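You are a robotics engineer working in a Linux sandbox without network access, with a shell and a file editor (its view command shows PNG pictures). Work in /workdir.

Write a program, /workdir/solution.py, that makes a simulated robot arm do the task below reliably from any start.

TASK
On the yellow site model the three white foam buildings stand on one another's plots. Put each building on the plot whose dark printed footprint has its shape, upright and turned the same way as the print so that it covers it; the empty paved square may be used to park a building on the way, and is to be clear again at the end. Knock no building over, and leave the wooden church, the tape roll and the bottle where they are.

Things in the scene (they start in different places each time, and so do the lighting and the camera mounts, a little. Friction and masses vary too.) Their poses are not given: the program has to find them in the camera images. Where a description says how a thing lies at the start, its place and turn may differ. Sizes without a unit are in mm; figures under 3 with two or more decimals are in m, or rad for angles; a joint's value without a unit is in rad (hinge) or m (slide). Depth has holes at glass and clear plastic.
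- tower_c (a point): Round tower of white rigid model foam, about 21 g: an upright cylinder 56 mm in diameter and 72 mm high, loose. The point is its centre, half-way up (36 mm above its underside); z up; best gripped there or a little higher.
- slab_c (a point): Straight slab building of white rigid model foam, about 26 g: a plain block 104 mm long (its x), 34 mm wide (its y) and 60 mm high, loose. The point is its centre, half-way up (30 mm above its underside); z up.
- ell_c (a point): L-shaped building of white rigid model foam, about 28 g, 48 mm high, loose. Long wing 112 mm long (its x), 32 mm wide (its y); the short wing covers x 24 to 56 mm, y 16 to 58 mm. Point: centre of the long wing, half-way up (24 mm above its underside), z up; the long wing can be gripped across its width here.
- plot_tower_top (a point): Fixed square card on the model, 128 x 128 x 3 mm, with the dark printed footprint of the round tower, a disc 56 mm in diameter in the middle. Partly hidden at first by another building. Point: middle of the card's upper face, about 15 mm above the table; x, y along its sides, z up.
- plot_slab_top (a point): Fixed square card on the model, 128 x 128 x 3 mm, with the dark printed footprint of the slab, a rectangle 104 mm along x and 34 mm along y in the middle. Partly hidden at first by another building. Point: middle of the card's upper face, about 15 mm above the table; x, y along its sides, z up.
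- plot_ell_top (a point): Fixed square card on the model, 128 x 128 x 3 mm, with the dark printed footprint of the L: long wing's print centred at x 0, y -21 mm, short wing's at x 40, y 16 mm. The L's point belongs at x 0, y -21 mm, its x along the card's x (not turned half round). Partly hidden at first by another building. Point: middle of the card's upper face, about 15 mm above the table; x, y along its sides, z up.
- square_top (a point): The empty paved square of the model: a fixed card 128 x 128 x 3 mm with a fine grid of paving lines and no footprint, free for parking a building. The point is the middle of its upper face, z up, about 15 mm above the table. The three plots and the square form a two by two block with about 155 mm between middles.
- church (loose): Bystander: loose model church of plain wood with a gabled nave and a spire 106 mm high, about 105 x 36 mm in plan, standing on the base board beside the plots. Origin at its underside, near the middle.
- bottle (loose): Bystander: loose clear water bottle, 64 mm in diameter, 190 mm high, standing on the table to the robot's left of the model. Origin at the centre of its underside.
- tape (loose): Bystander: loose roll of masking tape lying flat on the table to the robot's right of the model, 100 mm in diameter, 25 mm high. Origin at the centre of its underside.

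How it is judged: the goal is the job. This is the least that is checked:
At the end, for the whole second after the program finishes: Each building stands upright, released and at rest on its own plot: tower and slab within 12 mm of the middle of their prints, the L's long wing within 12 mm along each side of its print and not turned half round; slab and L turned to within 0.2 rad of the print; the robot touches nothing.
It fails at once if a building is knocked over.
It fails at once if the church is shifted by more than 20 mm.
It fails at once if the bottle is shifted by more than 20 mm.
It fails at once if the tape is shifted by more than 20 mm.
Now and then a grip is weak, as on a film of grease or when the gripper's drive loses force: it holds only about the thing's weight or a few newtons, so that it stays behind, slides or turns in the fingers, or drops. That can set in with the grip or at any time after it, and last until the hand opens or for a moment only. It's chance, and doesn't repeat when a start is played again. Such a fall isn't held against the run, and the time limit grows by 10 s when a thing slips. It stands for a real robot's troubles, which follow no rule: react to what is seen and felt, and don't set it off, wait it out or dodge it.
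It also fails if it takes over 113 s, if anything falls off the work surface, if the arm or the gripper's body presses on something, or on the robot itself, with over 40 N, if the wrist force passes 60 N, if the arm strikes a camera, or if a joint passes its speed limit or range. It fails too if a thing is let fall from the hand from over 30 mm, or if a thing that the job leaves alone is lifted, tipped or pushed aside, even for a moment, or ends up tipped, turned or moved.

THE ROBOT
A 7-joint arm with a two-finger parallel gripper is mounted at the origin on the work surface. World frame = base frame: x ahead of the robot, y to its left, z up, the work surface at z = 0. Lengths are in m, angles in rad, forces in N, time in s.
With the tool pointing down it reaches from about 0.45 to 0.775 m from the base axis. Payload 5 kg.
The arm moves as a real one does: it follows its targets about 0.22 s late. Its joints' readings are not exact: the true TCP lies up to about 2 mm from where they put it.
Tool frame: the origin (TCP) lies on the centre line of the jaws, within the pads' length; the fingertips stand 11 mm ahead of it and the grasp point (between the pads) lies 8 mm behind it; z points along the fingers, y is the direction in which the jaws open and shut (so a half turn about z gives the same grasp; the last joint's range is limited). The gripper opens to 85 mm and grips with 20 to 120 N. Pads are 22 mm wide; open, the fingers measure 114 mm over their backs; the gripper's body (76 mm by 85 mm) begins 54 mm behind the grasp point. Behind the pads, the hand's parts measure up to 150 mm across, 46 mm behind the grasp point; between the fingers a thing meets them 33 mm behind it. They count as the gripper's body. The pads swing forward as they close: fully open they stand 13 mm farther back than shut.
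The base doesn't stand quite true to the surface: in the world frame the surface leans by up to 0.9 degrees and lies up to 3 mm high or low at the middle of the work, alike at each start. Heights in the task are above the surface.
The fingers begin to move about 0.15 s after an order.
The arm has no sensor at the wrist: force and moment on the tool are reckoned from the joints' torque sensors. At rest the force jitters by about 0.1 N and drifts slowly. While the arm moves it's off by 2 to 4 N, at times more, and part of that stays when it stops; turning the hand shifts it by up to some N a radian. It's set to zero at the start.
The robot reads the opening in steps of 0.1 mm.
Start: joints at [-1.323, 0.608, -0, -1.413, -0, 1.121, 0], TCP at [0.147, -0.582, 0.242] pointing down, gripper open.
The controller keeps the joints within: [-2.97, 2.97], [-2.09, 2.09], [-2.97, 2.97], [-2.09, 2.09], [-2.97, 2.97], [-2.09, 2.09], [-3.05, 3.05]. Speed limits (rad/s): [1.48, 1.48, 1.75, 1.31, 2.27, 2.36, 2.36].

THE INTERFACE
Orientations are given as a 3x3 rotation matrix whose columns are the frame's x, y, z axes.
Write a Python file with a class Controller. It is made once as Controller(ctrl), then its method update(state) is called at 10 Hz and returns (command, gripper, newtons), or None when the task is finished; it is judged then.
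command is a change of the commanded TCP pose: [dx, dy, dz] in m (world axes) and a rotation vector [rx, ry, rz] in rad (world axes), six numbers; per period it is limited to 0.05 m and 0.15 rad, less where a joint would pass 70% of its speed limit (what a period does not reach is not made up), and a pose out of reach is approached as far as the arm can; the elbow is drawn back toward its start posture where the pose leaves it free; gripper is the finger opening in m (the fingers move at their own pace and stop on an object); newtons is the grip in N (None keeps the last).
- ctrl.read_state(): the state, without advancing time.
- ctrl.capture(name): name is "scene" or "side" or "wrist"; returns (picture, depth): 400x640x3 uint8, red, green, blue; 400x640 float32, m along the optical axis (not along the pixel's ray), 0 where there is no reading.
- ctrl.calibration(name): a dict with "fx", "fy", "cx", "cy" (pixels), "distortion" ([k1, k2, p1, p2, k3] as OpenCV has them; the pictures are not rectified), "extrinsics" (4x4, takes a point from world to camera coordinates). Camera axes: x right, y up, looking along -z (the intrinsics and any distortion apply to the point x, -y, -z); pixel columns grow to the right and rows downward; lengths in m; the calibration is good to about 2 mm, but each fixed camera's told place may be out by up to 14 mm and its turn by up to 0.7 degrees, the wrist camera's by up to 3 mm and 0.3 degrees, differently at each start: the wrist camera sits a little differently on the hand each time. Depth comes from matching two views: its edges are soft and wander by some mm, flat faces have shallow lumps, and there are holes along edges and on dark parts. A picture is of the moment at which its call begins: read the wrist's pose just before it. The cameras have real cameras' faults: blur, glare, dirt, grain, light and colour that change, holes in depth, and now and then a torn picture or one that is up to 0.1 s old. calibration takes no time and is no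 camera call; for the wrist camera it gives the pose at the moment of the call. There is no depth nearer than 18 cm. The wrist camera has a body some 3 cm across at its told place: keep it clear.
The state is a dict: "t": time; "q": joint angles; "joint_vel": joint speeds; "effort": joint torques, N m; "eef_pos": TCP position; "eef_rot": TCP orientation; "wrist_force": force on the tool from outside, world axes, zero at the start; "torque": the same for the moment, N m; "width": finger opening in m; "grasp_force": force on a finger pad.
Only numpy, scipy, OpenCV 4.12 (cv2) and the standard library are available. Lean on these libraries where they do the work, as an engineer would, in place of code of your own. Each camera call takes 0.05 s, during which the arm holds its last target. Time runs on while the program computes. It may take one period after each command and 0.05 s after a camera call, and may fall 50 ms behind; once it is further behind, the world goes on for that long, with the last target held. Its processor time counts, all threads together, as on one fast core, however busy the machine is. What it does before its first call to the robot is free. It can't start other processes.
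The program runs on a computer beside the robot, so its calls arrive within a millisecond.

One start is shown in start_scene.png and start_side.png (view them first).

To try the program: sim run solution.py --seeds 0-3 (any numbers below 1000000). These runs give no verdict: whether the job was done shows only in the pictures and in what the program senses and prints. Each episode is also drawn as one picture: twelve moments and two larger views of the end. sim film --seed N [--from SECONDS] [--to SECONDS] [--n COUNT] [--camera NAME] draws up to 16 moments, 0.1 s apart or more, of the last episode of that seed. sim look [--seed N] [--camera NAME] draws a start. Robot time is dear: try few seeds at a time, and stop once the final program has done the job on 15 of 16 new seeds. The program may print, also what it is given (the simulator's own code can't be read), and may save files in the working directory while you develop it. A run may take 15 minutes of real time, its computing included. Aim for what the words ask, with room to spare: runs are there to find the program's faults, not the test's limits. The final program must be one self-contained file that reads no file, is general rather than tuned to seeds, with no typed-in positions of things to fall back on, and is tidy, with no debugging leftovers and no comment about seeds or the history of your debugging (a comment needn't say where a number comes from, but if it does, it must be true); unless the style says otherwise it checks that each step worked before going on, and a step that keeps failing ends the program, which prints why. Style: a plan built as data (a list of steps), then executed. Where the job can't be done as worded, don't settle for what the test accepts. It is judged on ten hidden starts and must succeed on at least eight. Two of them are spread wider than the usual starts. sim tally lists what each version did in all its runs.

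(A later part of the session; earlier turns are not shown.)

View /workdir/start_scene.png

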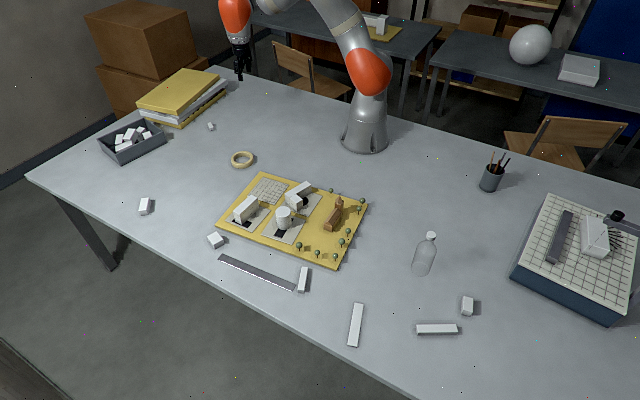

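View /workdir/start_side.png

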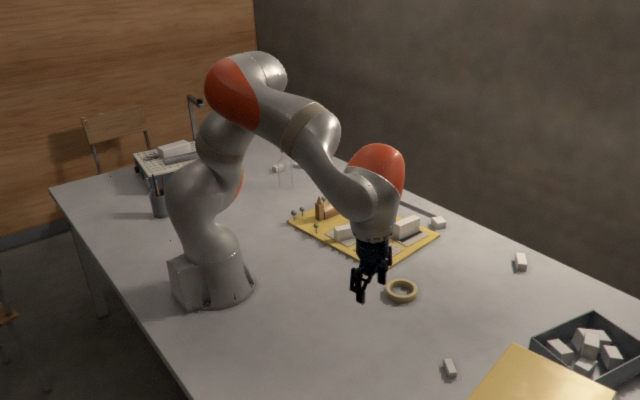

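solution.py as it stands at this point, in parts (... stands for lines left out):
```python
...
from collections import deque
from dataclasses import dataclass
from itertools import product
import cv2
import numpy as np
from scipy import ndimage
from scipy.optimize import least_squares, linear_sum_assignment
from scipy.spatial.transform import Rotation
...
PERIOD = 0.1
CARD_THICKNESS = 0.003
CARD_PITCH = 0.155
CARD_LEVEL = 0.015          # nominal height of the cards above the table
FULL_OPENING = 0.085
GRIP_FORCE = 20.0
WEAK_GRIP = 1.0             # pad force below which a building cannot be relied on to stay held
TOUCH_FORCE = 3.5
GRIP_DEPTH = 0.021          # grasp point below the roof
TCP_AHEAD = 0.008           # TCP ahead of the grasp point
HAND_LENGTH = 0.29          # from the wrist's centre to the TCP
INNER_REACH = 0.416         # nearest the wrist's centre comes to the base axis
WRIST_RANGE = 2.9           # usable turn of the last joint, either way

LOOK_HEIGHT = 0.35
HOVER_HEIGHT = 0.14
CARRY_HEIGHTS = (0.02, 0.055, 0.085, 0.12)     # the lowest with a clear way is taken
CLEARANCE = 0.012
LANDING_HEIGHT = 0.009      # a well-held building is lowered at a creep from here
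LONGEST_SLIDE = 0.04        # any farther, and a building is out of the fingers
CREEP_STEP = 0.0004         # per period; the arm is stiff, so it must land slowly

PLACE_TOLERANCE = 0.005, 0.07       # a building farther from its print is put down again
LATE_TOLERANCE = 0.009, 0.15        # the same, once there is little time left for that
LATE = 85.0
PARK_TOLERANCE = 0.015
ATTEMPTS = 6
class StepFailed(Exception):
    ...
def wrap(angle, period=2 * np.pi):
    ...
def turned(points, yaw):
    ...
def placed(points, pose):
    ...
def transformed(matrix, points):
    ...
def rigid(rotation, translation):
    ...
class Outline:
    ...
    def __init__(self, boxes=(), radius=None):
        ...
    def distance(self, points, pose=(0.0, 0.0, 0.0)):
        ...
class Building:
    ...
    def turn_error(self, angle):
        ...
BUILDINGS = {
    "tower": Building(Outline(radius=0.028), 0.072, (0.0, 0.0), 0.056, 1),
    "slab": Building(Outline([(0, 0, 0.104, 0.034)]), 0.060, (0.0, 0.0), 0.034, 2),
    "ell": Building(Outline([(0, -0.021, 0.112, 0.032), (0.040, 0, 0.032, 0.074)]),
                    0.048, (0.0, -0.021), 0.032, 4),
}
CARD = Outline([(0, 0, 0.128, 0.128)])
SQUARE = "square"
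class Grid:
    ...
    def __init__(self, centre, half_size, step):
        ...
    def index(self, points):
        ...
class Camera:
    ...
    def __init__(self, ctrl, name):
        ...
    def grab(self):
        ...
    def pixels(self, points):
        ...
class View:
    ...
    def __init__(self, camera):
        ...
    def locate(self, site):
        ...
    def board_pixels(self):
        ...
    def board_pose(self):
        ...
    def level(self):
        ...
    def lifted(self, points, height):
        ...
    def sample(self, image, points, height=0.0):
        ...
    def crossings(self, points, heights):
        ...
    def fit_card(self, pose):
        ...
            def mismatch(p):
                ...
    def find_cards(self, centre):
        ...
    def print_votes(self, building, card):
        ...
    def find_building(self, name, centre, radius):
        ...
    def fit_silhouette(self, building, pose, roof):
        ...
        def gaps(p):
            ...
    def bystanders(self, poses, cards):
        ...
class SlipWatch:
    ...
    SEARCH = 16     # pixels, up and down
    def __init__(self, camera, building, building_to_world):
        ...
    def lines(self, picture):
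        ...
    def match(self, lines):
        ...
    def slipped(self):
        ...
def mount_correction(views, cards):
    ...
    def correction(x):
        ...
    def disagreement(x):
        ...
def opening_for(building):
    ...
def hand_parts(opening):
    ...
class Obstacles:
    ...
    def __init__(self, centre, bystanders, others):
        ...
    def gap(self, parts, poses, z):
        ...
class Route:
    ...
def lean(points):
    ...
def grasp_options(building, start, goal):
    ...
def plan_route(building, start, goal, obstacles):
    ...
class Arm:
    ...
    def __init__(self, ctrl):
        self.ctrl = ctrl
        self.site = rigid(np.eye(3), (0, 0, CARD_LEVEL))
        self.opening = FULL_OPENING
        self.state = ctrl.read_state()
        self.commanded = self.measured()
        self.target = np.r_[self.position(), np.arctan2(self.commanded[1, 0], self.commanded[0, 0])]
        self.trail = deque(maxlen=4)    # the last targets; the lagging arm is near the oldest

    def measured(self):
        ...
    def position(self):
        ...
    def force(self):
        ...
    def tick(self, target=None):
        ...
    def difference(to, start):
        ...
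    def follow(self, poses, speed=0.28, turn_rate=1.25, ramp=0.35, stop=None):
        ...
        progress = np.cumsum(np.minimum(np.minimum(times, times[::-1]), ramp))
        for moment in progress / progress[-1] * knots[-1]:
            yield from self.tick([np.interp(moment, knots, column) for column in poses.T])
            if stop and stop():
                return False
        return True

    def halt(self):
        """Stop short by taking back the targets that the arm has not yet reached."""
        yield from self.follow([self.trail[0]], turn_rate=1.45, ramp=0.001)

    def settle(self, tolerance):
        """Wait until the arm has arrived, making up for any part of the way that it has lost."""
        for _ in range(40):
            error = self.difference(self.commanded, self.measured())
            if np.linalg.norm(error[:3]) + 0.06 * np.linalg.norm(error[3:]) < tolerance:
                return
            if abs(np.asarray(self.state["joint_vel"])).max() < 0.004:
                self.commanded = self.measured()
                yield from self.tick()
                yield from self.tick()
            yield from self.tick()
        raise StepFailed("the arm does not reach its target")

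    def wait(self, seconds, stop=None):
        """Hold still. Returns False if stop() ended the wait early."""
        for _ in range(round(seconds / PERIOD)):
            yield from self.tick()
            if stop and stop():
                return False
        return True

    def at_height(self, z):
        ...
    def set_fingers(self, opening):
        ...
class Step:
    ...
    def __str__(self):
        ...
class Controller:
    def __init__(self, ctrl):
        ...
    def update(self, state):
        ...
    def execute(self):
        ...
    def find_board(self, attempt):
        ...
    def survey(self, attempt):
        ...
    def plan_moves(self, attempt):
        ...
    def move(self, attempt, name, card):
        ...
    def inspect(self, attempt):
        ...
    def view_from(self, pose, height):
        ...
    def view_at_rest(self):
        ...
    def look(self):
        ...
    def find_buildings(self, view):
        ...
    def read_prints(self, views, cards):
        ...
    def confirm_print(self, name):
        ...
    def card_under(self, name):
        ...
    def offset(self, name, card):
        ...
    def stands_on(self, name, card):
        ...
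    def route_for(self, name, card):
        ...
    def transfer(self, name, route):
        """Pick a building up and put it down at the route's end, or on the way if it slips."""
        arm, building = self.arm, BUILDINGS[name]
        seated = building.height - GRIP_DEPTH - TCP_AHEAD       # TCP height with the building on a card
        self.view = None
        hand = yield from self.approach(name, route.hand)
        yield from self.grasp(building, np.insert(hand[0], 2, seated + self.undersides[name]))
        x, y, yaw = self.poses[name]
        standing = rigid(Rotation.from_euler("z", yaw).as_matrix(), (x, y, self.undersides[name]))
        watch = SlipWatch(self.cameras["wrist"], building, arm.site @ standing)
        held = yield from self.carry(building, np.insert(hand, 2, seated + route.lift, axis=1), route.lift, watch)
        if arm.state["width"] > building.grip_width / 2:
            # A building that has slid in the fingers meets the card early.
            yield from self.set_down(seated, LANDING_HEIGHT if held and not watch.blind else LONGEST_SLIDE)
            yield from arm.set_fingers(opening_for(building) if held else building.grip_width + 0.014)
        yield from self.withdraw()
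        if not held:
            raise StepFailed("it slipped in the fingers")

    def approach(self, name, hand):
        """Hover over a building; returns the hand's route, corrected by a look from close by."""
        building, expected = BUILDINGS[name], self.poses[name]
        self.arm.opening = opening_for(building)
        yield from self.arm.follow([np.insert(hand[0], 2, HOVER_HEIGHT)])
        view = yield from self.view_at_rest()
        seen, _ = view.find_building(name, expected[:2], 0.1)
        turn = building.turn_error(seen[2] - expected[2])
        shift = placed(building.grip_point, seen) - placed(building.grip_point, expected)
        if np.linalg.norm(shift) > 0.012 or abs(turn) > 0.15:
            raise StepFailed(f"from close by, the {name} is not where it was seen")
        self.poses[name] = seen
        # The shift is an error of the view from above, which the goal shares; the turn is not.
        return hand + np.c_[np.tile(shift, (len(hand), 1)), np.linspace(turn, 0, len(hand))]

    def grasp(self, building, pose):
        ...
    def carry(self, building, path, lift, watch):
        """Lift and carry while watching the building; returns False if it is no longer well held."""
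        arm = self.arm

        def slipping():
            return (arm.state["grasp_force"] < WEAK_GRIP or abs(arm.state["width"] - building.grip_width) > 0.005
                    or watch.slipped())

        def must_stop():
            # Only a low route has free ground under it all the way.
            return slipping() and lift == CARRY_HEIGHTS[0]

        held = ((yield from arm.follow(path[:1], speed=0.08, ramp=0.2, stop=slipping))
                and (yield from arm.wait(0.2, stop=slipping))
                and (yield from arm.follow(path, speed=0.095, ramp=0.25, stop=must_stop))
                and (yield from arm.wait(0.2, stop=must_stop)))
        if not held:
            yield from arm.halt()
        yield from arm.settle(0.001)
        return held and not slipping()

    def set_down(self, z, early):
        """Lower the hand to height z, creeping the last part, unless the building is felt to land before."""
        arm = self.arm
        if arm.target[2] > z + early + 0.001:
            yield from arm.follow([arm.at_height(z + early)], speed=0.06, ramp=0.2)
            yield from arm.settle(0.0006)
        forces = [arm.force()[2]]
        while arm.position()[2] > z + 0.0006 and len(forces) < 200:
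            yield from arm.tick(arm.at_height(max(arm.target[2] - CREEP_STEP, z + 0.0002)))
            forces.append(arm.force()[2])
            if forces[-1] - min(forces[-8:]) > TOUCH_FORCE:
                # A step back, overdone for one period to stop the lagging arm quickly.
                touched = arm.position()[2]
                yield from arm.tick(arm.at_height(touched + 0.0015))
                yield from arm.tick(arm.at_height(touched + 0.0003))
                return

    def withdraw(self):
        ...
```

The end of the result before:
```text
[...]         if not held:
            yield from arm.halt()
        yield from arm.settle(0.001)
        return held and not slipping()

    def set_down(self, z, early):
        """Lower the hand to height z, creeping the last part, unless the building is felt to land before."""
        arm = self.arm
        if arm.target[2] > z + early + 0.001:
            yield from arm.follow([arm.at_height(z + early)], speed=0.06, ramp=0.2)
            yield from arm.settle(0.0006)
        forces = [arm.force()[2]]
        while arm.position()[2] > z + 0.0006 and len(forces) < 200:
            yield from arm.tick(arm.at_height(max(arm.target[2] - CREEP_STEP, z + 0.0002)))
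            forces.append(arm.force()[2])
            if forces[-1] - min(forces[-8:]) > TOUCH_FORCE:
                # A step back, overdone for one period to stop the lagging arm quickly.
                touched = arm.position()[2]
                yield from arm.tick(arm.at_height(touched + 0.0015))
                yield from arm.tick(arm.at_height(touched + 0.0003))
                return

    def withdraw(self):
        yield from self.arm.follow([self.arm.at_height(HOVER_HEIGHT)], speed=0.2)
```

```bash
cd /workdir; python3 - <<'E'
s=open('solution.py').read()
def rep(a,b):
    global s
    assert s.count(a)==1,(s.count(a),a); s=s.replace(a,b)
def between(a,b,new):
    global s
    i=s.index(a); j=s.index(b,i) if b else len(s); s=s[:i]+new+s[j:]
between('    def halt(self)','    def wait(self','''    def halt(self):
        """Stop short by taking back the sideways motion that the arm has not yet made."""
        x, y, _, yaw = self.trail[0]
        yield from self.follow([(x, y, self.target[2], yaw)], turn_rate=1.45, ramp=0.001)

    def settle(self, tolerance):
        """Wait until the arm has arrived, making up for any part of the way that it has lost."""
        still = 0
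        for _ in range(50):
            error = self.difference(self.commanded, self.measured())
            if np.linalg.norm(error[:3]) + 0.06 * np.linalg.norm(error[3:]) < tolerance:
                return
            still = still + 1 if abs(np.asarray(self.state["joint_vel"])).max() < 0.005 else 0
            if still == 3:
                self.commanded, still = self.measured(), 0
            yield from self.tick()
        raise StepFailed("the arm does not reach its target")

''')
rep('''        self.ctrl = ctrl
        self.site''','''        self.site''')
rep("# nearest the wrist's centre comes to the base axis","# the wrist's centre is kept at least this far from the base axis")
rep("0.085, 0.12)     #","0.085, 0.12)      #")
between('        held = yield from self.carry(','    def approach(','''        try:
            yield from self.carry(building, np.insert(hand, 2, seated + route.lift, axis=1), route.lift, watch)
        except StepFailed:
            if arm.state["width"] > building.grip_width / 2:
                # A building that has slid in the fingers meets the card early.
                yield from self.set_down(seated, LONGEST_SLIDE)
                yield from arm.set_fingers(building.grip_width + 0.014)
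            yield from self.withdraw()
            raise
        yield from self.set_down(seated, LONGEST_SLIDE if watch.blind else LANDING_HEIGHT)
        yield from arm.set_fingers(opening_for(building))
        yield from self.withdraw()

''')
rep('''"""Lift and carry while watching the building; returns False if it is no longer well held."""''','''"""Lift and carry a building for as long as it is seen and felt to be well held."""''')
rep('''        return held and not slipping()
''','''        if not held or slipping():
            raise StepFailed("it is not well held")
''')
rep('''        """Lower the hand to height z, creeping the last part, unless the building is felt to land before."""
        arm = self.arm
        if arm.target[2] > z + early + 0.001:
            yield from arm.follow([arm.at_height(z + early)], speed=0.06, ramp=0.2)
            yield from arm.settle(0.0006)
''','''        """Lower the hand to height z, creeping the last part, unless the building is felt to land before."""
        arm = self.arm
        if arm.target[2] > z + creep:
            yield from arm.follow([arm.at_height(z + creep)], speed=0.06, ramp=0.2)
            yield from arm.wait(0.4)
''')
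rep("def set_down(self, z, early)","def set_down(self, z, creep)")
open('solution.py','w').write(s)
E
rm -f dev/r_*; sim run solution.py --seeds 100-105
```

```text
seed 100: ran (66.37 s, 0.62 s of it while the program computed)
  peaks (forces smoothed over 0.04 s; joint_speed as a share of its limit): {'wrist_N': 5.62, 'joint_speed': 0.54}
  printed:
      0.2 s  find_board: done
      5.9 s  survey: done
    Plan: move slab square; move ell ell; move tower tower; move slab slab; inspect
      5.9 s  plan_moves: done
     20.9 s  move slab square: done
     36.0 s  move ell ell: done
     50.2 s  move tower tower: done
     65.0 s  move slab slab: done
    tower: 2.0 mm and 0.000 rad from its print
    slab: 0.2 mm and 0.005 rad from its print
    ell: 2.0 mm and 0.004 rad from its print
     65.0 s  inspect: done
seed 101: ran (68.39 s, 0.64 s of it while the program computed)
  peaks (forces smoothed over 0.04 s; joint_speed as a share of its limit): {'wrist_N': 5.72, 'joint_speed': 0.53}
  printed:
      0.2 s  find_board: done
      6.0 s  survey: done
    Plan: move ell square; move tower tower; move slab slab; move ell ell; inspect
      6.0 s  plan_moves: done
     21.7 s  move ell square: done
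     36.8 s  move tower tower: done
     52.2 s  move slab slab: done
     67.0 s  move ell ell: done
    tower: 0.6 mm and 0.000 rad from its print
    slab: 1.0 mm and 0.012 rad from its print
    ell: 0.8 mm and 0.009 rad from its print
     67.0 s  inspect: done
seed 102: ran (67.33 s, 0.57 s of it while the program computed)
  peaks (forces smoothed over 0.04 s; joint_speed as a share of its limit): {'wrist_N': 4.07, 'joint_speed': 0.56}
  printed:
      0.1 s  find_board: done
      6.3 s  survey: done
    Plan: move ell square; move tower tower; move slab slab; move ell ell; inspect
      6.3 s  plan_moves: done
     21.4 s  move ell square: done
     36.2 s  move tower tower: done
     51.1 s  move slab slab: done
     65.9 s  move ell ell: done
    tower: 1.7 mm and 0.000 rad from its print
    slab: 1.2 mm and 0.006 rad from its print
    ell: 2.1 mm and 0.004 rad from its print
     65.9 s  inspect: done
seed 103: ran (86.73 s, 0.83 s of it while the program computed)
  peaks (forces smoothed over 0.04 s; joint_speed as a share of its limit): {'wrist_N': 7.55, 'joint_speed': 0.56}
  printed:
      0.2 s  find_board: done
      5.8 s  survey: done
    Plan: move slab square; move ell ell; move tower tower; move slab slab; inspect
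      5.8 s  plan_moves: done
     13.6 s  move slab square: it is not well held
     29.8 s  move slab square: done
     44.5 s  move ell ell: done
     59.2 s  move tower tower: done
     69.0 s  move slab slab: it is not well held
     85.3 s  move slab slab: done
    tower: 1.3 mm and 0.000 rad from its print
    slab: 2.8 mm and 0.004 rad from its print
    ell: 0.5 mm and 0.004 rad from its print
     85.3 s  inspect: done
seed 104: ran (68.26 s, 0.61 s of it while the program computed)
  peaks (forces smoothed over 0.04 s; joint_speed as a share of its limit): {'wrist_N': 13.87, 'joint_speed': 0.55}
  printed:
      0.1 s  find_board: done
      6.4 s  survey: done
    Plan: move tower square; move slab slab; move ell ell; move tower tower; inspect
      6.4 s  plan_moves: done
     21.8 s  move tower square: done
     36.6 s  move slab slab: done
     51.5 s  move ell ell: done
     66.9 s  move tower tower: done
    tower: 0.8 mm and 0.000 rad from its print
    slab: 1.4 mm and 0.014 rad from its print
    ell: 1.8 mm and 0.013 rad from its print
     66.9 s  inspect: done
seed 105: ran (67.27 s, 0.67 s of it while the program computed)
  peaks (forces smoothed over 0.04 s; joint_speed as a share of its limit): {'wrist_N': 6.77, 'joint_speed': 0.51}
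  printed:
      0.1 s  find_board: done
      6.1 s  survey: done
    Plan: move tower square; move slab slab; move ell ell; move tower tower; inspect
      6.1 s  plan_moves: done
     21.1 s  move tower square: done
     35.9 s  move slab slab: done
     50.8 s  move ell ell: done
     65.9 s  move tower tower: done
    tower: 0.9 mm and 0.000 rad from its print
    slab: 0.7 mm and 0.001 rad from its print
    ell: 1.0 mm and 0.002 rad from its print
     65.9 s  inspect: done
seed 100 drawn, picture: /workdir/pics/film_26_100.png
seed 101 drawn, picture: /workdir/pics/film_26_101.png
seed 102 drawn, picture: /workdir/pics/film_26_102.png
seed 103 drawn, picture: /workdir/pics/film_26_103.png
seed 104 drawn, picture: /workdir/pics/film_26_104.png
seed 105 drawn, picture: /workdir/pics/film_26_105.png
6 run
```

```bash
cd /workdir; sim run solution.py --seeds 106-115 | grep -v -e 'done$' -e drawn -e Plan -e printed; sim tally | tail -3; ls pics | grep -E '_1(0|1)[0-9]\.png'
```

```text
seed 106: ran (67.75 s, 0.65 s of it while the program computed)
  peaks (forces smoothed over 0.04 s; joint_speed as a share of its limit): {'wrist_N': 7.17, 'joint_speed': 0.55}
    tower: 0.9 mm and 0.000 rad from its print
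    slab: 1.1 mm and 0.009 rad from its print
    ell: 0.8 mm and 0.007 rad from its print
seed 107: ran (67.82 s, 0.62 s of it while the program computed)
  peaks (forces smoothed over 0.04 s; joint_speed as a share of its limit): {'wrist_N': 5.74, 'joint_speed': 0.56}
    tower: 0.2 mm and 0.000 rad from its print
    slab: 0.6 mm and 0.002 rad from its print
    ell: 1.5 mm and 0.008 rad from its print
seed 108: ran (68.63 s, 0.62 s of it while the program computed)
  peaks (forces smoothed over 0.04 s; joint_speed as a share of its limit): {'wrist_N': 4.05, 'joint_speed': 0.53}
    tower: 1.7 mm and 0.000 rad from its print
    slab: 1.0 mm and 0.004 rad from its print
    ell: 0.8 mm and 0.011 rad from its print
seed 109: ran (80.31 s, 0.71 s of it while the program computed)
  peaks (forces smoothed over 0.04 s; joint_speed as a share of its limit): {'wrist_N': 5.46, 'joint_speed': 0.54}
     62.2 s  move ell ell: it is not well held
    tower: 1.7 mm and 0.000 rad from its print
    slab: 2.0 mm and 0.008 rad from its print
    ell: 1.4 mm and 0.001 rad from its print
seed 110: ran (67.64 s, 0.54 s of it while the program computed)
  peaks (forces smoothed over 0.04 s; joint_speed as a share of its limit): {'wrist_N': 4.75, 'joint_speed': 0.53}
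    tower: 0.5 mm and 0.000 rad from its print
    slab: 1.1 mm and 0.004 rad from its print
    ell: 0.9 mm and 0.005 rad from its print
seed 111: ran (90.99 s, 0.64 s of it while the program computed)
  peaks (forces smoothed over 0.04 s; joint_speed as a share of its limit): {'wrist_N': 17.32, 'joint_speed': 0.51}
     16.1 s  move slab square: it is not well held
     58.7 s  move tower tower: it is not well held
    tower: 0.6 mm and 0.000 rad from its print
    slab: 0.8 mm and 0.011 rad from its print
    ell: 0.4 mm and 0.006 rad from its print
seed 112: ran (67.92 s, 0.62 s of it while the program computed)
  peaks (forces smoothed over 0.04 s; joint_speed as a share of its limit): {'wrist_N': 5.47, 'joint_speed': 0.54}
    tower: 0.3 mm and 0.000 rad from its print
    slab: 1.9 mm and 0.009 rad from its print
    ell: 0.8 mm and 0.010 rad from its print
seed 113: ran (78.41 s, 0.66 s of it while the program computed)
  peaks (forces smoothed over 0.04 s; joint_speed as a share of its limit): {'wrist_N': 8.74, 'joint_speed': 0.52}
     15.9 s  move ell square: it is not well held
    tower: 1.0 mm and 0.000 rad from its print
    slab: 2.3 mm and 0.015 rad from its print
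    ell: 1.5 mm and 0.004 rad from its print
seed 114: ran (66.17 s, 0.42 s of it while the program computed)
  peaks (forces smoothed over 0.04 s; joint_speed as a share of its limit): {'wrist_N': 5.93, 'joint_speed': 0.54}
    tower: 0.4 mm and 0.000 rad from its print
    slab: 0.7 mm and 0.006 rad from its print
    ell: 0.9 mm and 0.014 rad from its print
seed 115: ran (78.98 s, 0.83 s of it while the program computed)
  peaks (forces smoothed over 0.04 s; joint_speed as a share of its limit): {'wrist_N': 7.7, 'joint_speed': 0.54}
     15.5 s  move tower square: it is not well held
    tower: 2.3 mm and 0.000 rad from its print
    slab: 2.1 mm and 0.012 rad from its print
    ell: 1.9 mm and 0.006 rad from its print
10 run
version 8, dev/run.py: 1 runs, on seeds 5; peak wrist force 21 N, highest fall 12 mm, largest shift of a thing to be left alone 0 mm
version 9, dev/run.py: 1 runs, on seeds 1; peak wrist force 26 N, highest fall 2 mm, largest shift of a thing to be left alone 0 mm
version 10, solution.py as it stands: 16 runs, on seeds 100-115; peak wrist force 17 N, highest fall 1 mm, largest shift of a thing to be left alone 0 mm
film_26_100.png
film_26_101.png
film_26_102.png
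film_26_103.png
film_26_104.png
film_26_105.png
film_36_106.png
film_36_107.png
film_36_108.png
film_36_109.png
film_36_110.png
film_36_111.png
film_36_112.png
film_36_113.png
film_36_114.png
film_36_115.png
```

```bash
cd /workdir; python3 -c "
import cv2,numpy as np,glob
ims=[]
for s in range(100,116):
    im=cv2.imread(glob.glob(f'pics/film_*_{s}.png')[0])[675:1020,60:560].copy()
    cv2.putText(im,str(s),(5,335),0,.8,(0,0,255),2);ims.append(im)
cv2.imwrite('dev/a.png',np.vstack([np.hstack(ims[i:i+4]) for i in range(0,16,4)]))"; grep -n -i -E 'seed|debug|open\(' solution.py; awk 'length>120' solution.py | wc -l
```

View /workdir/dev/a.png

```text
0
```

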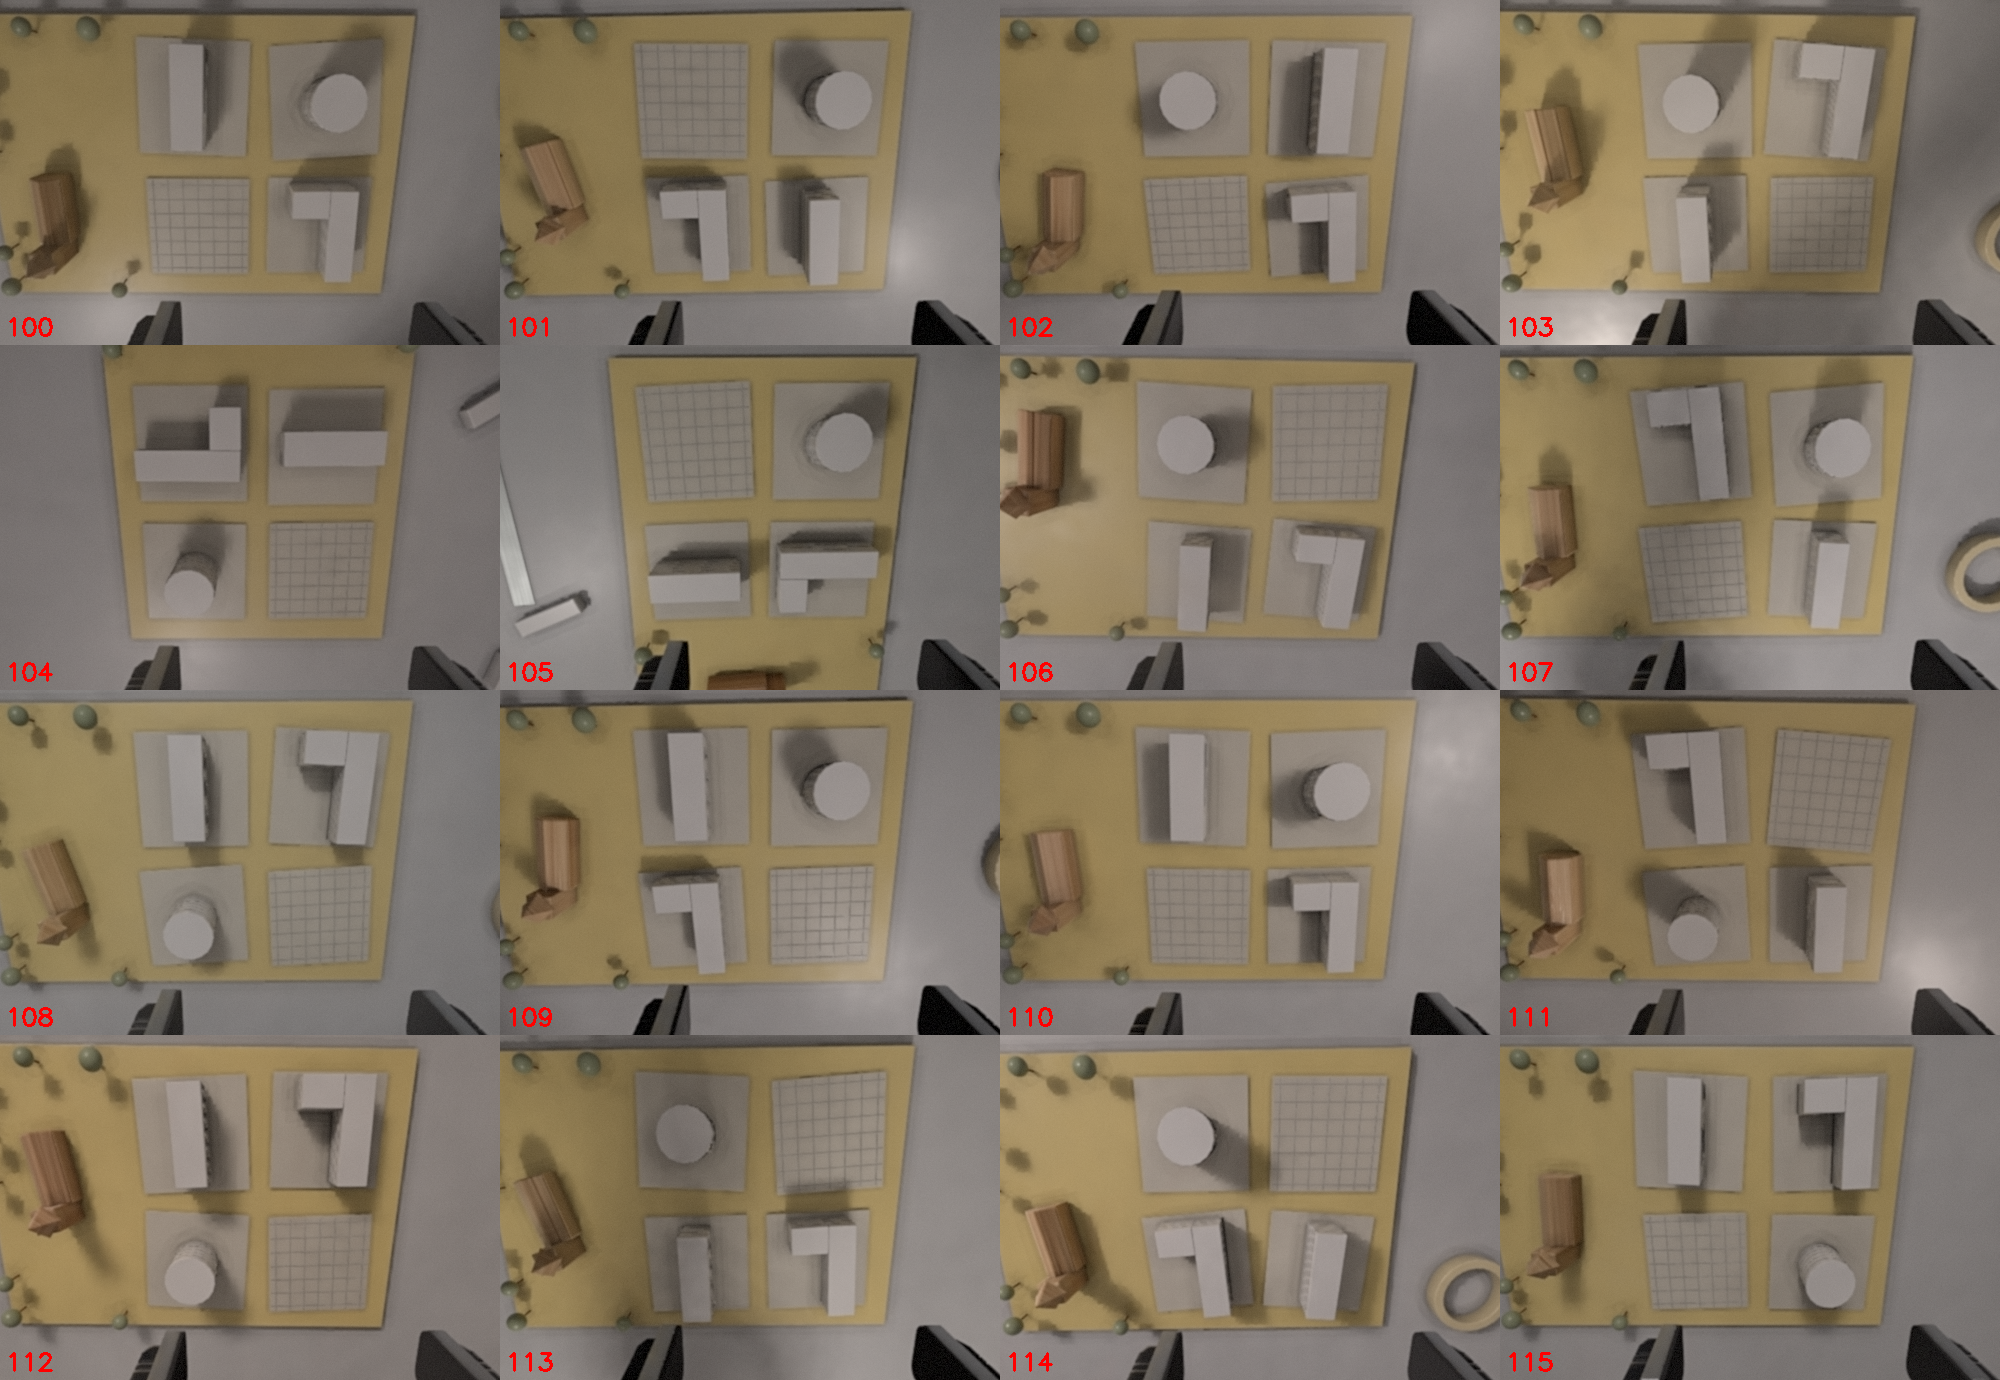

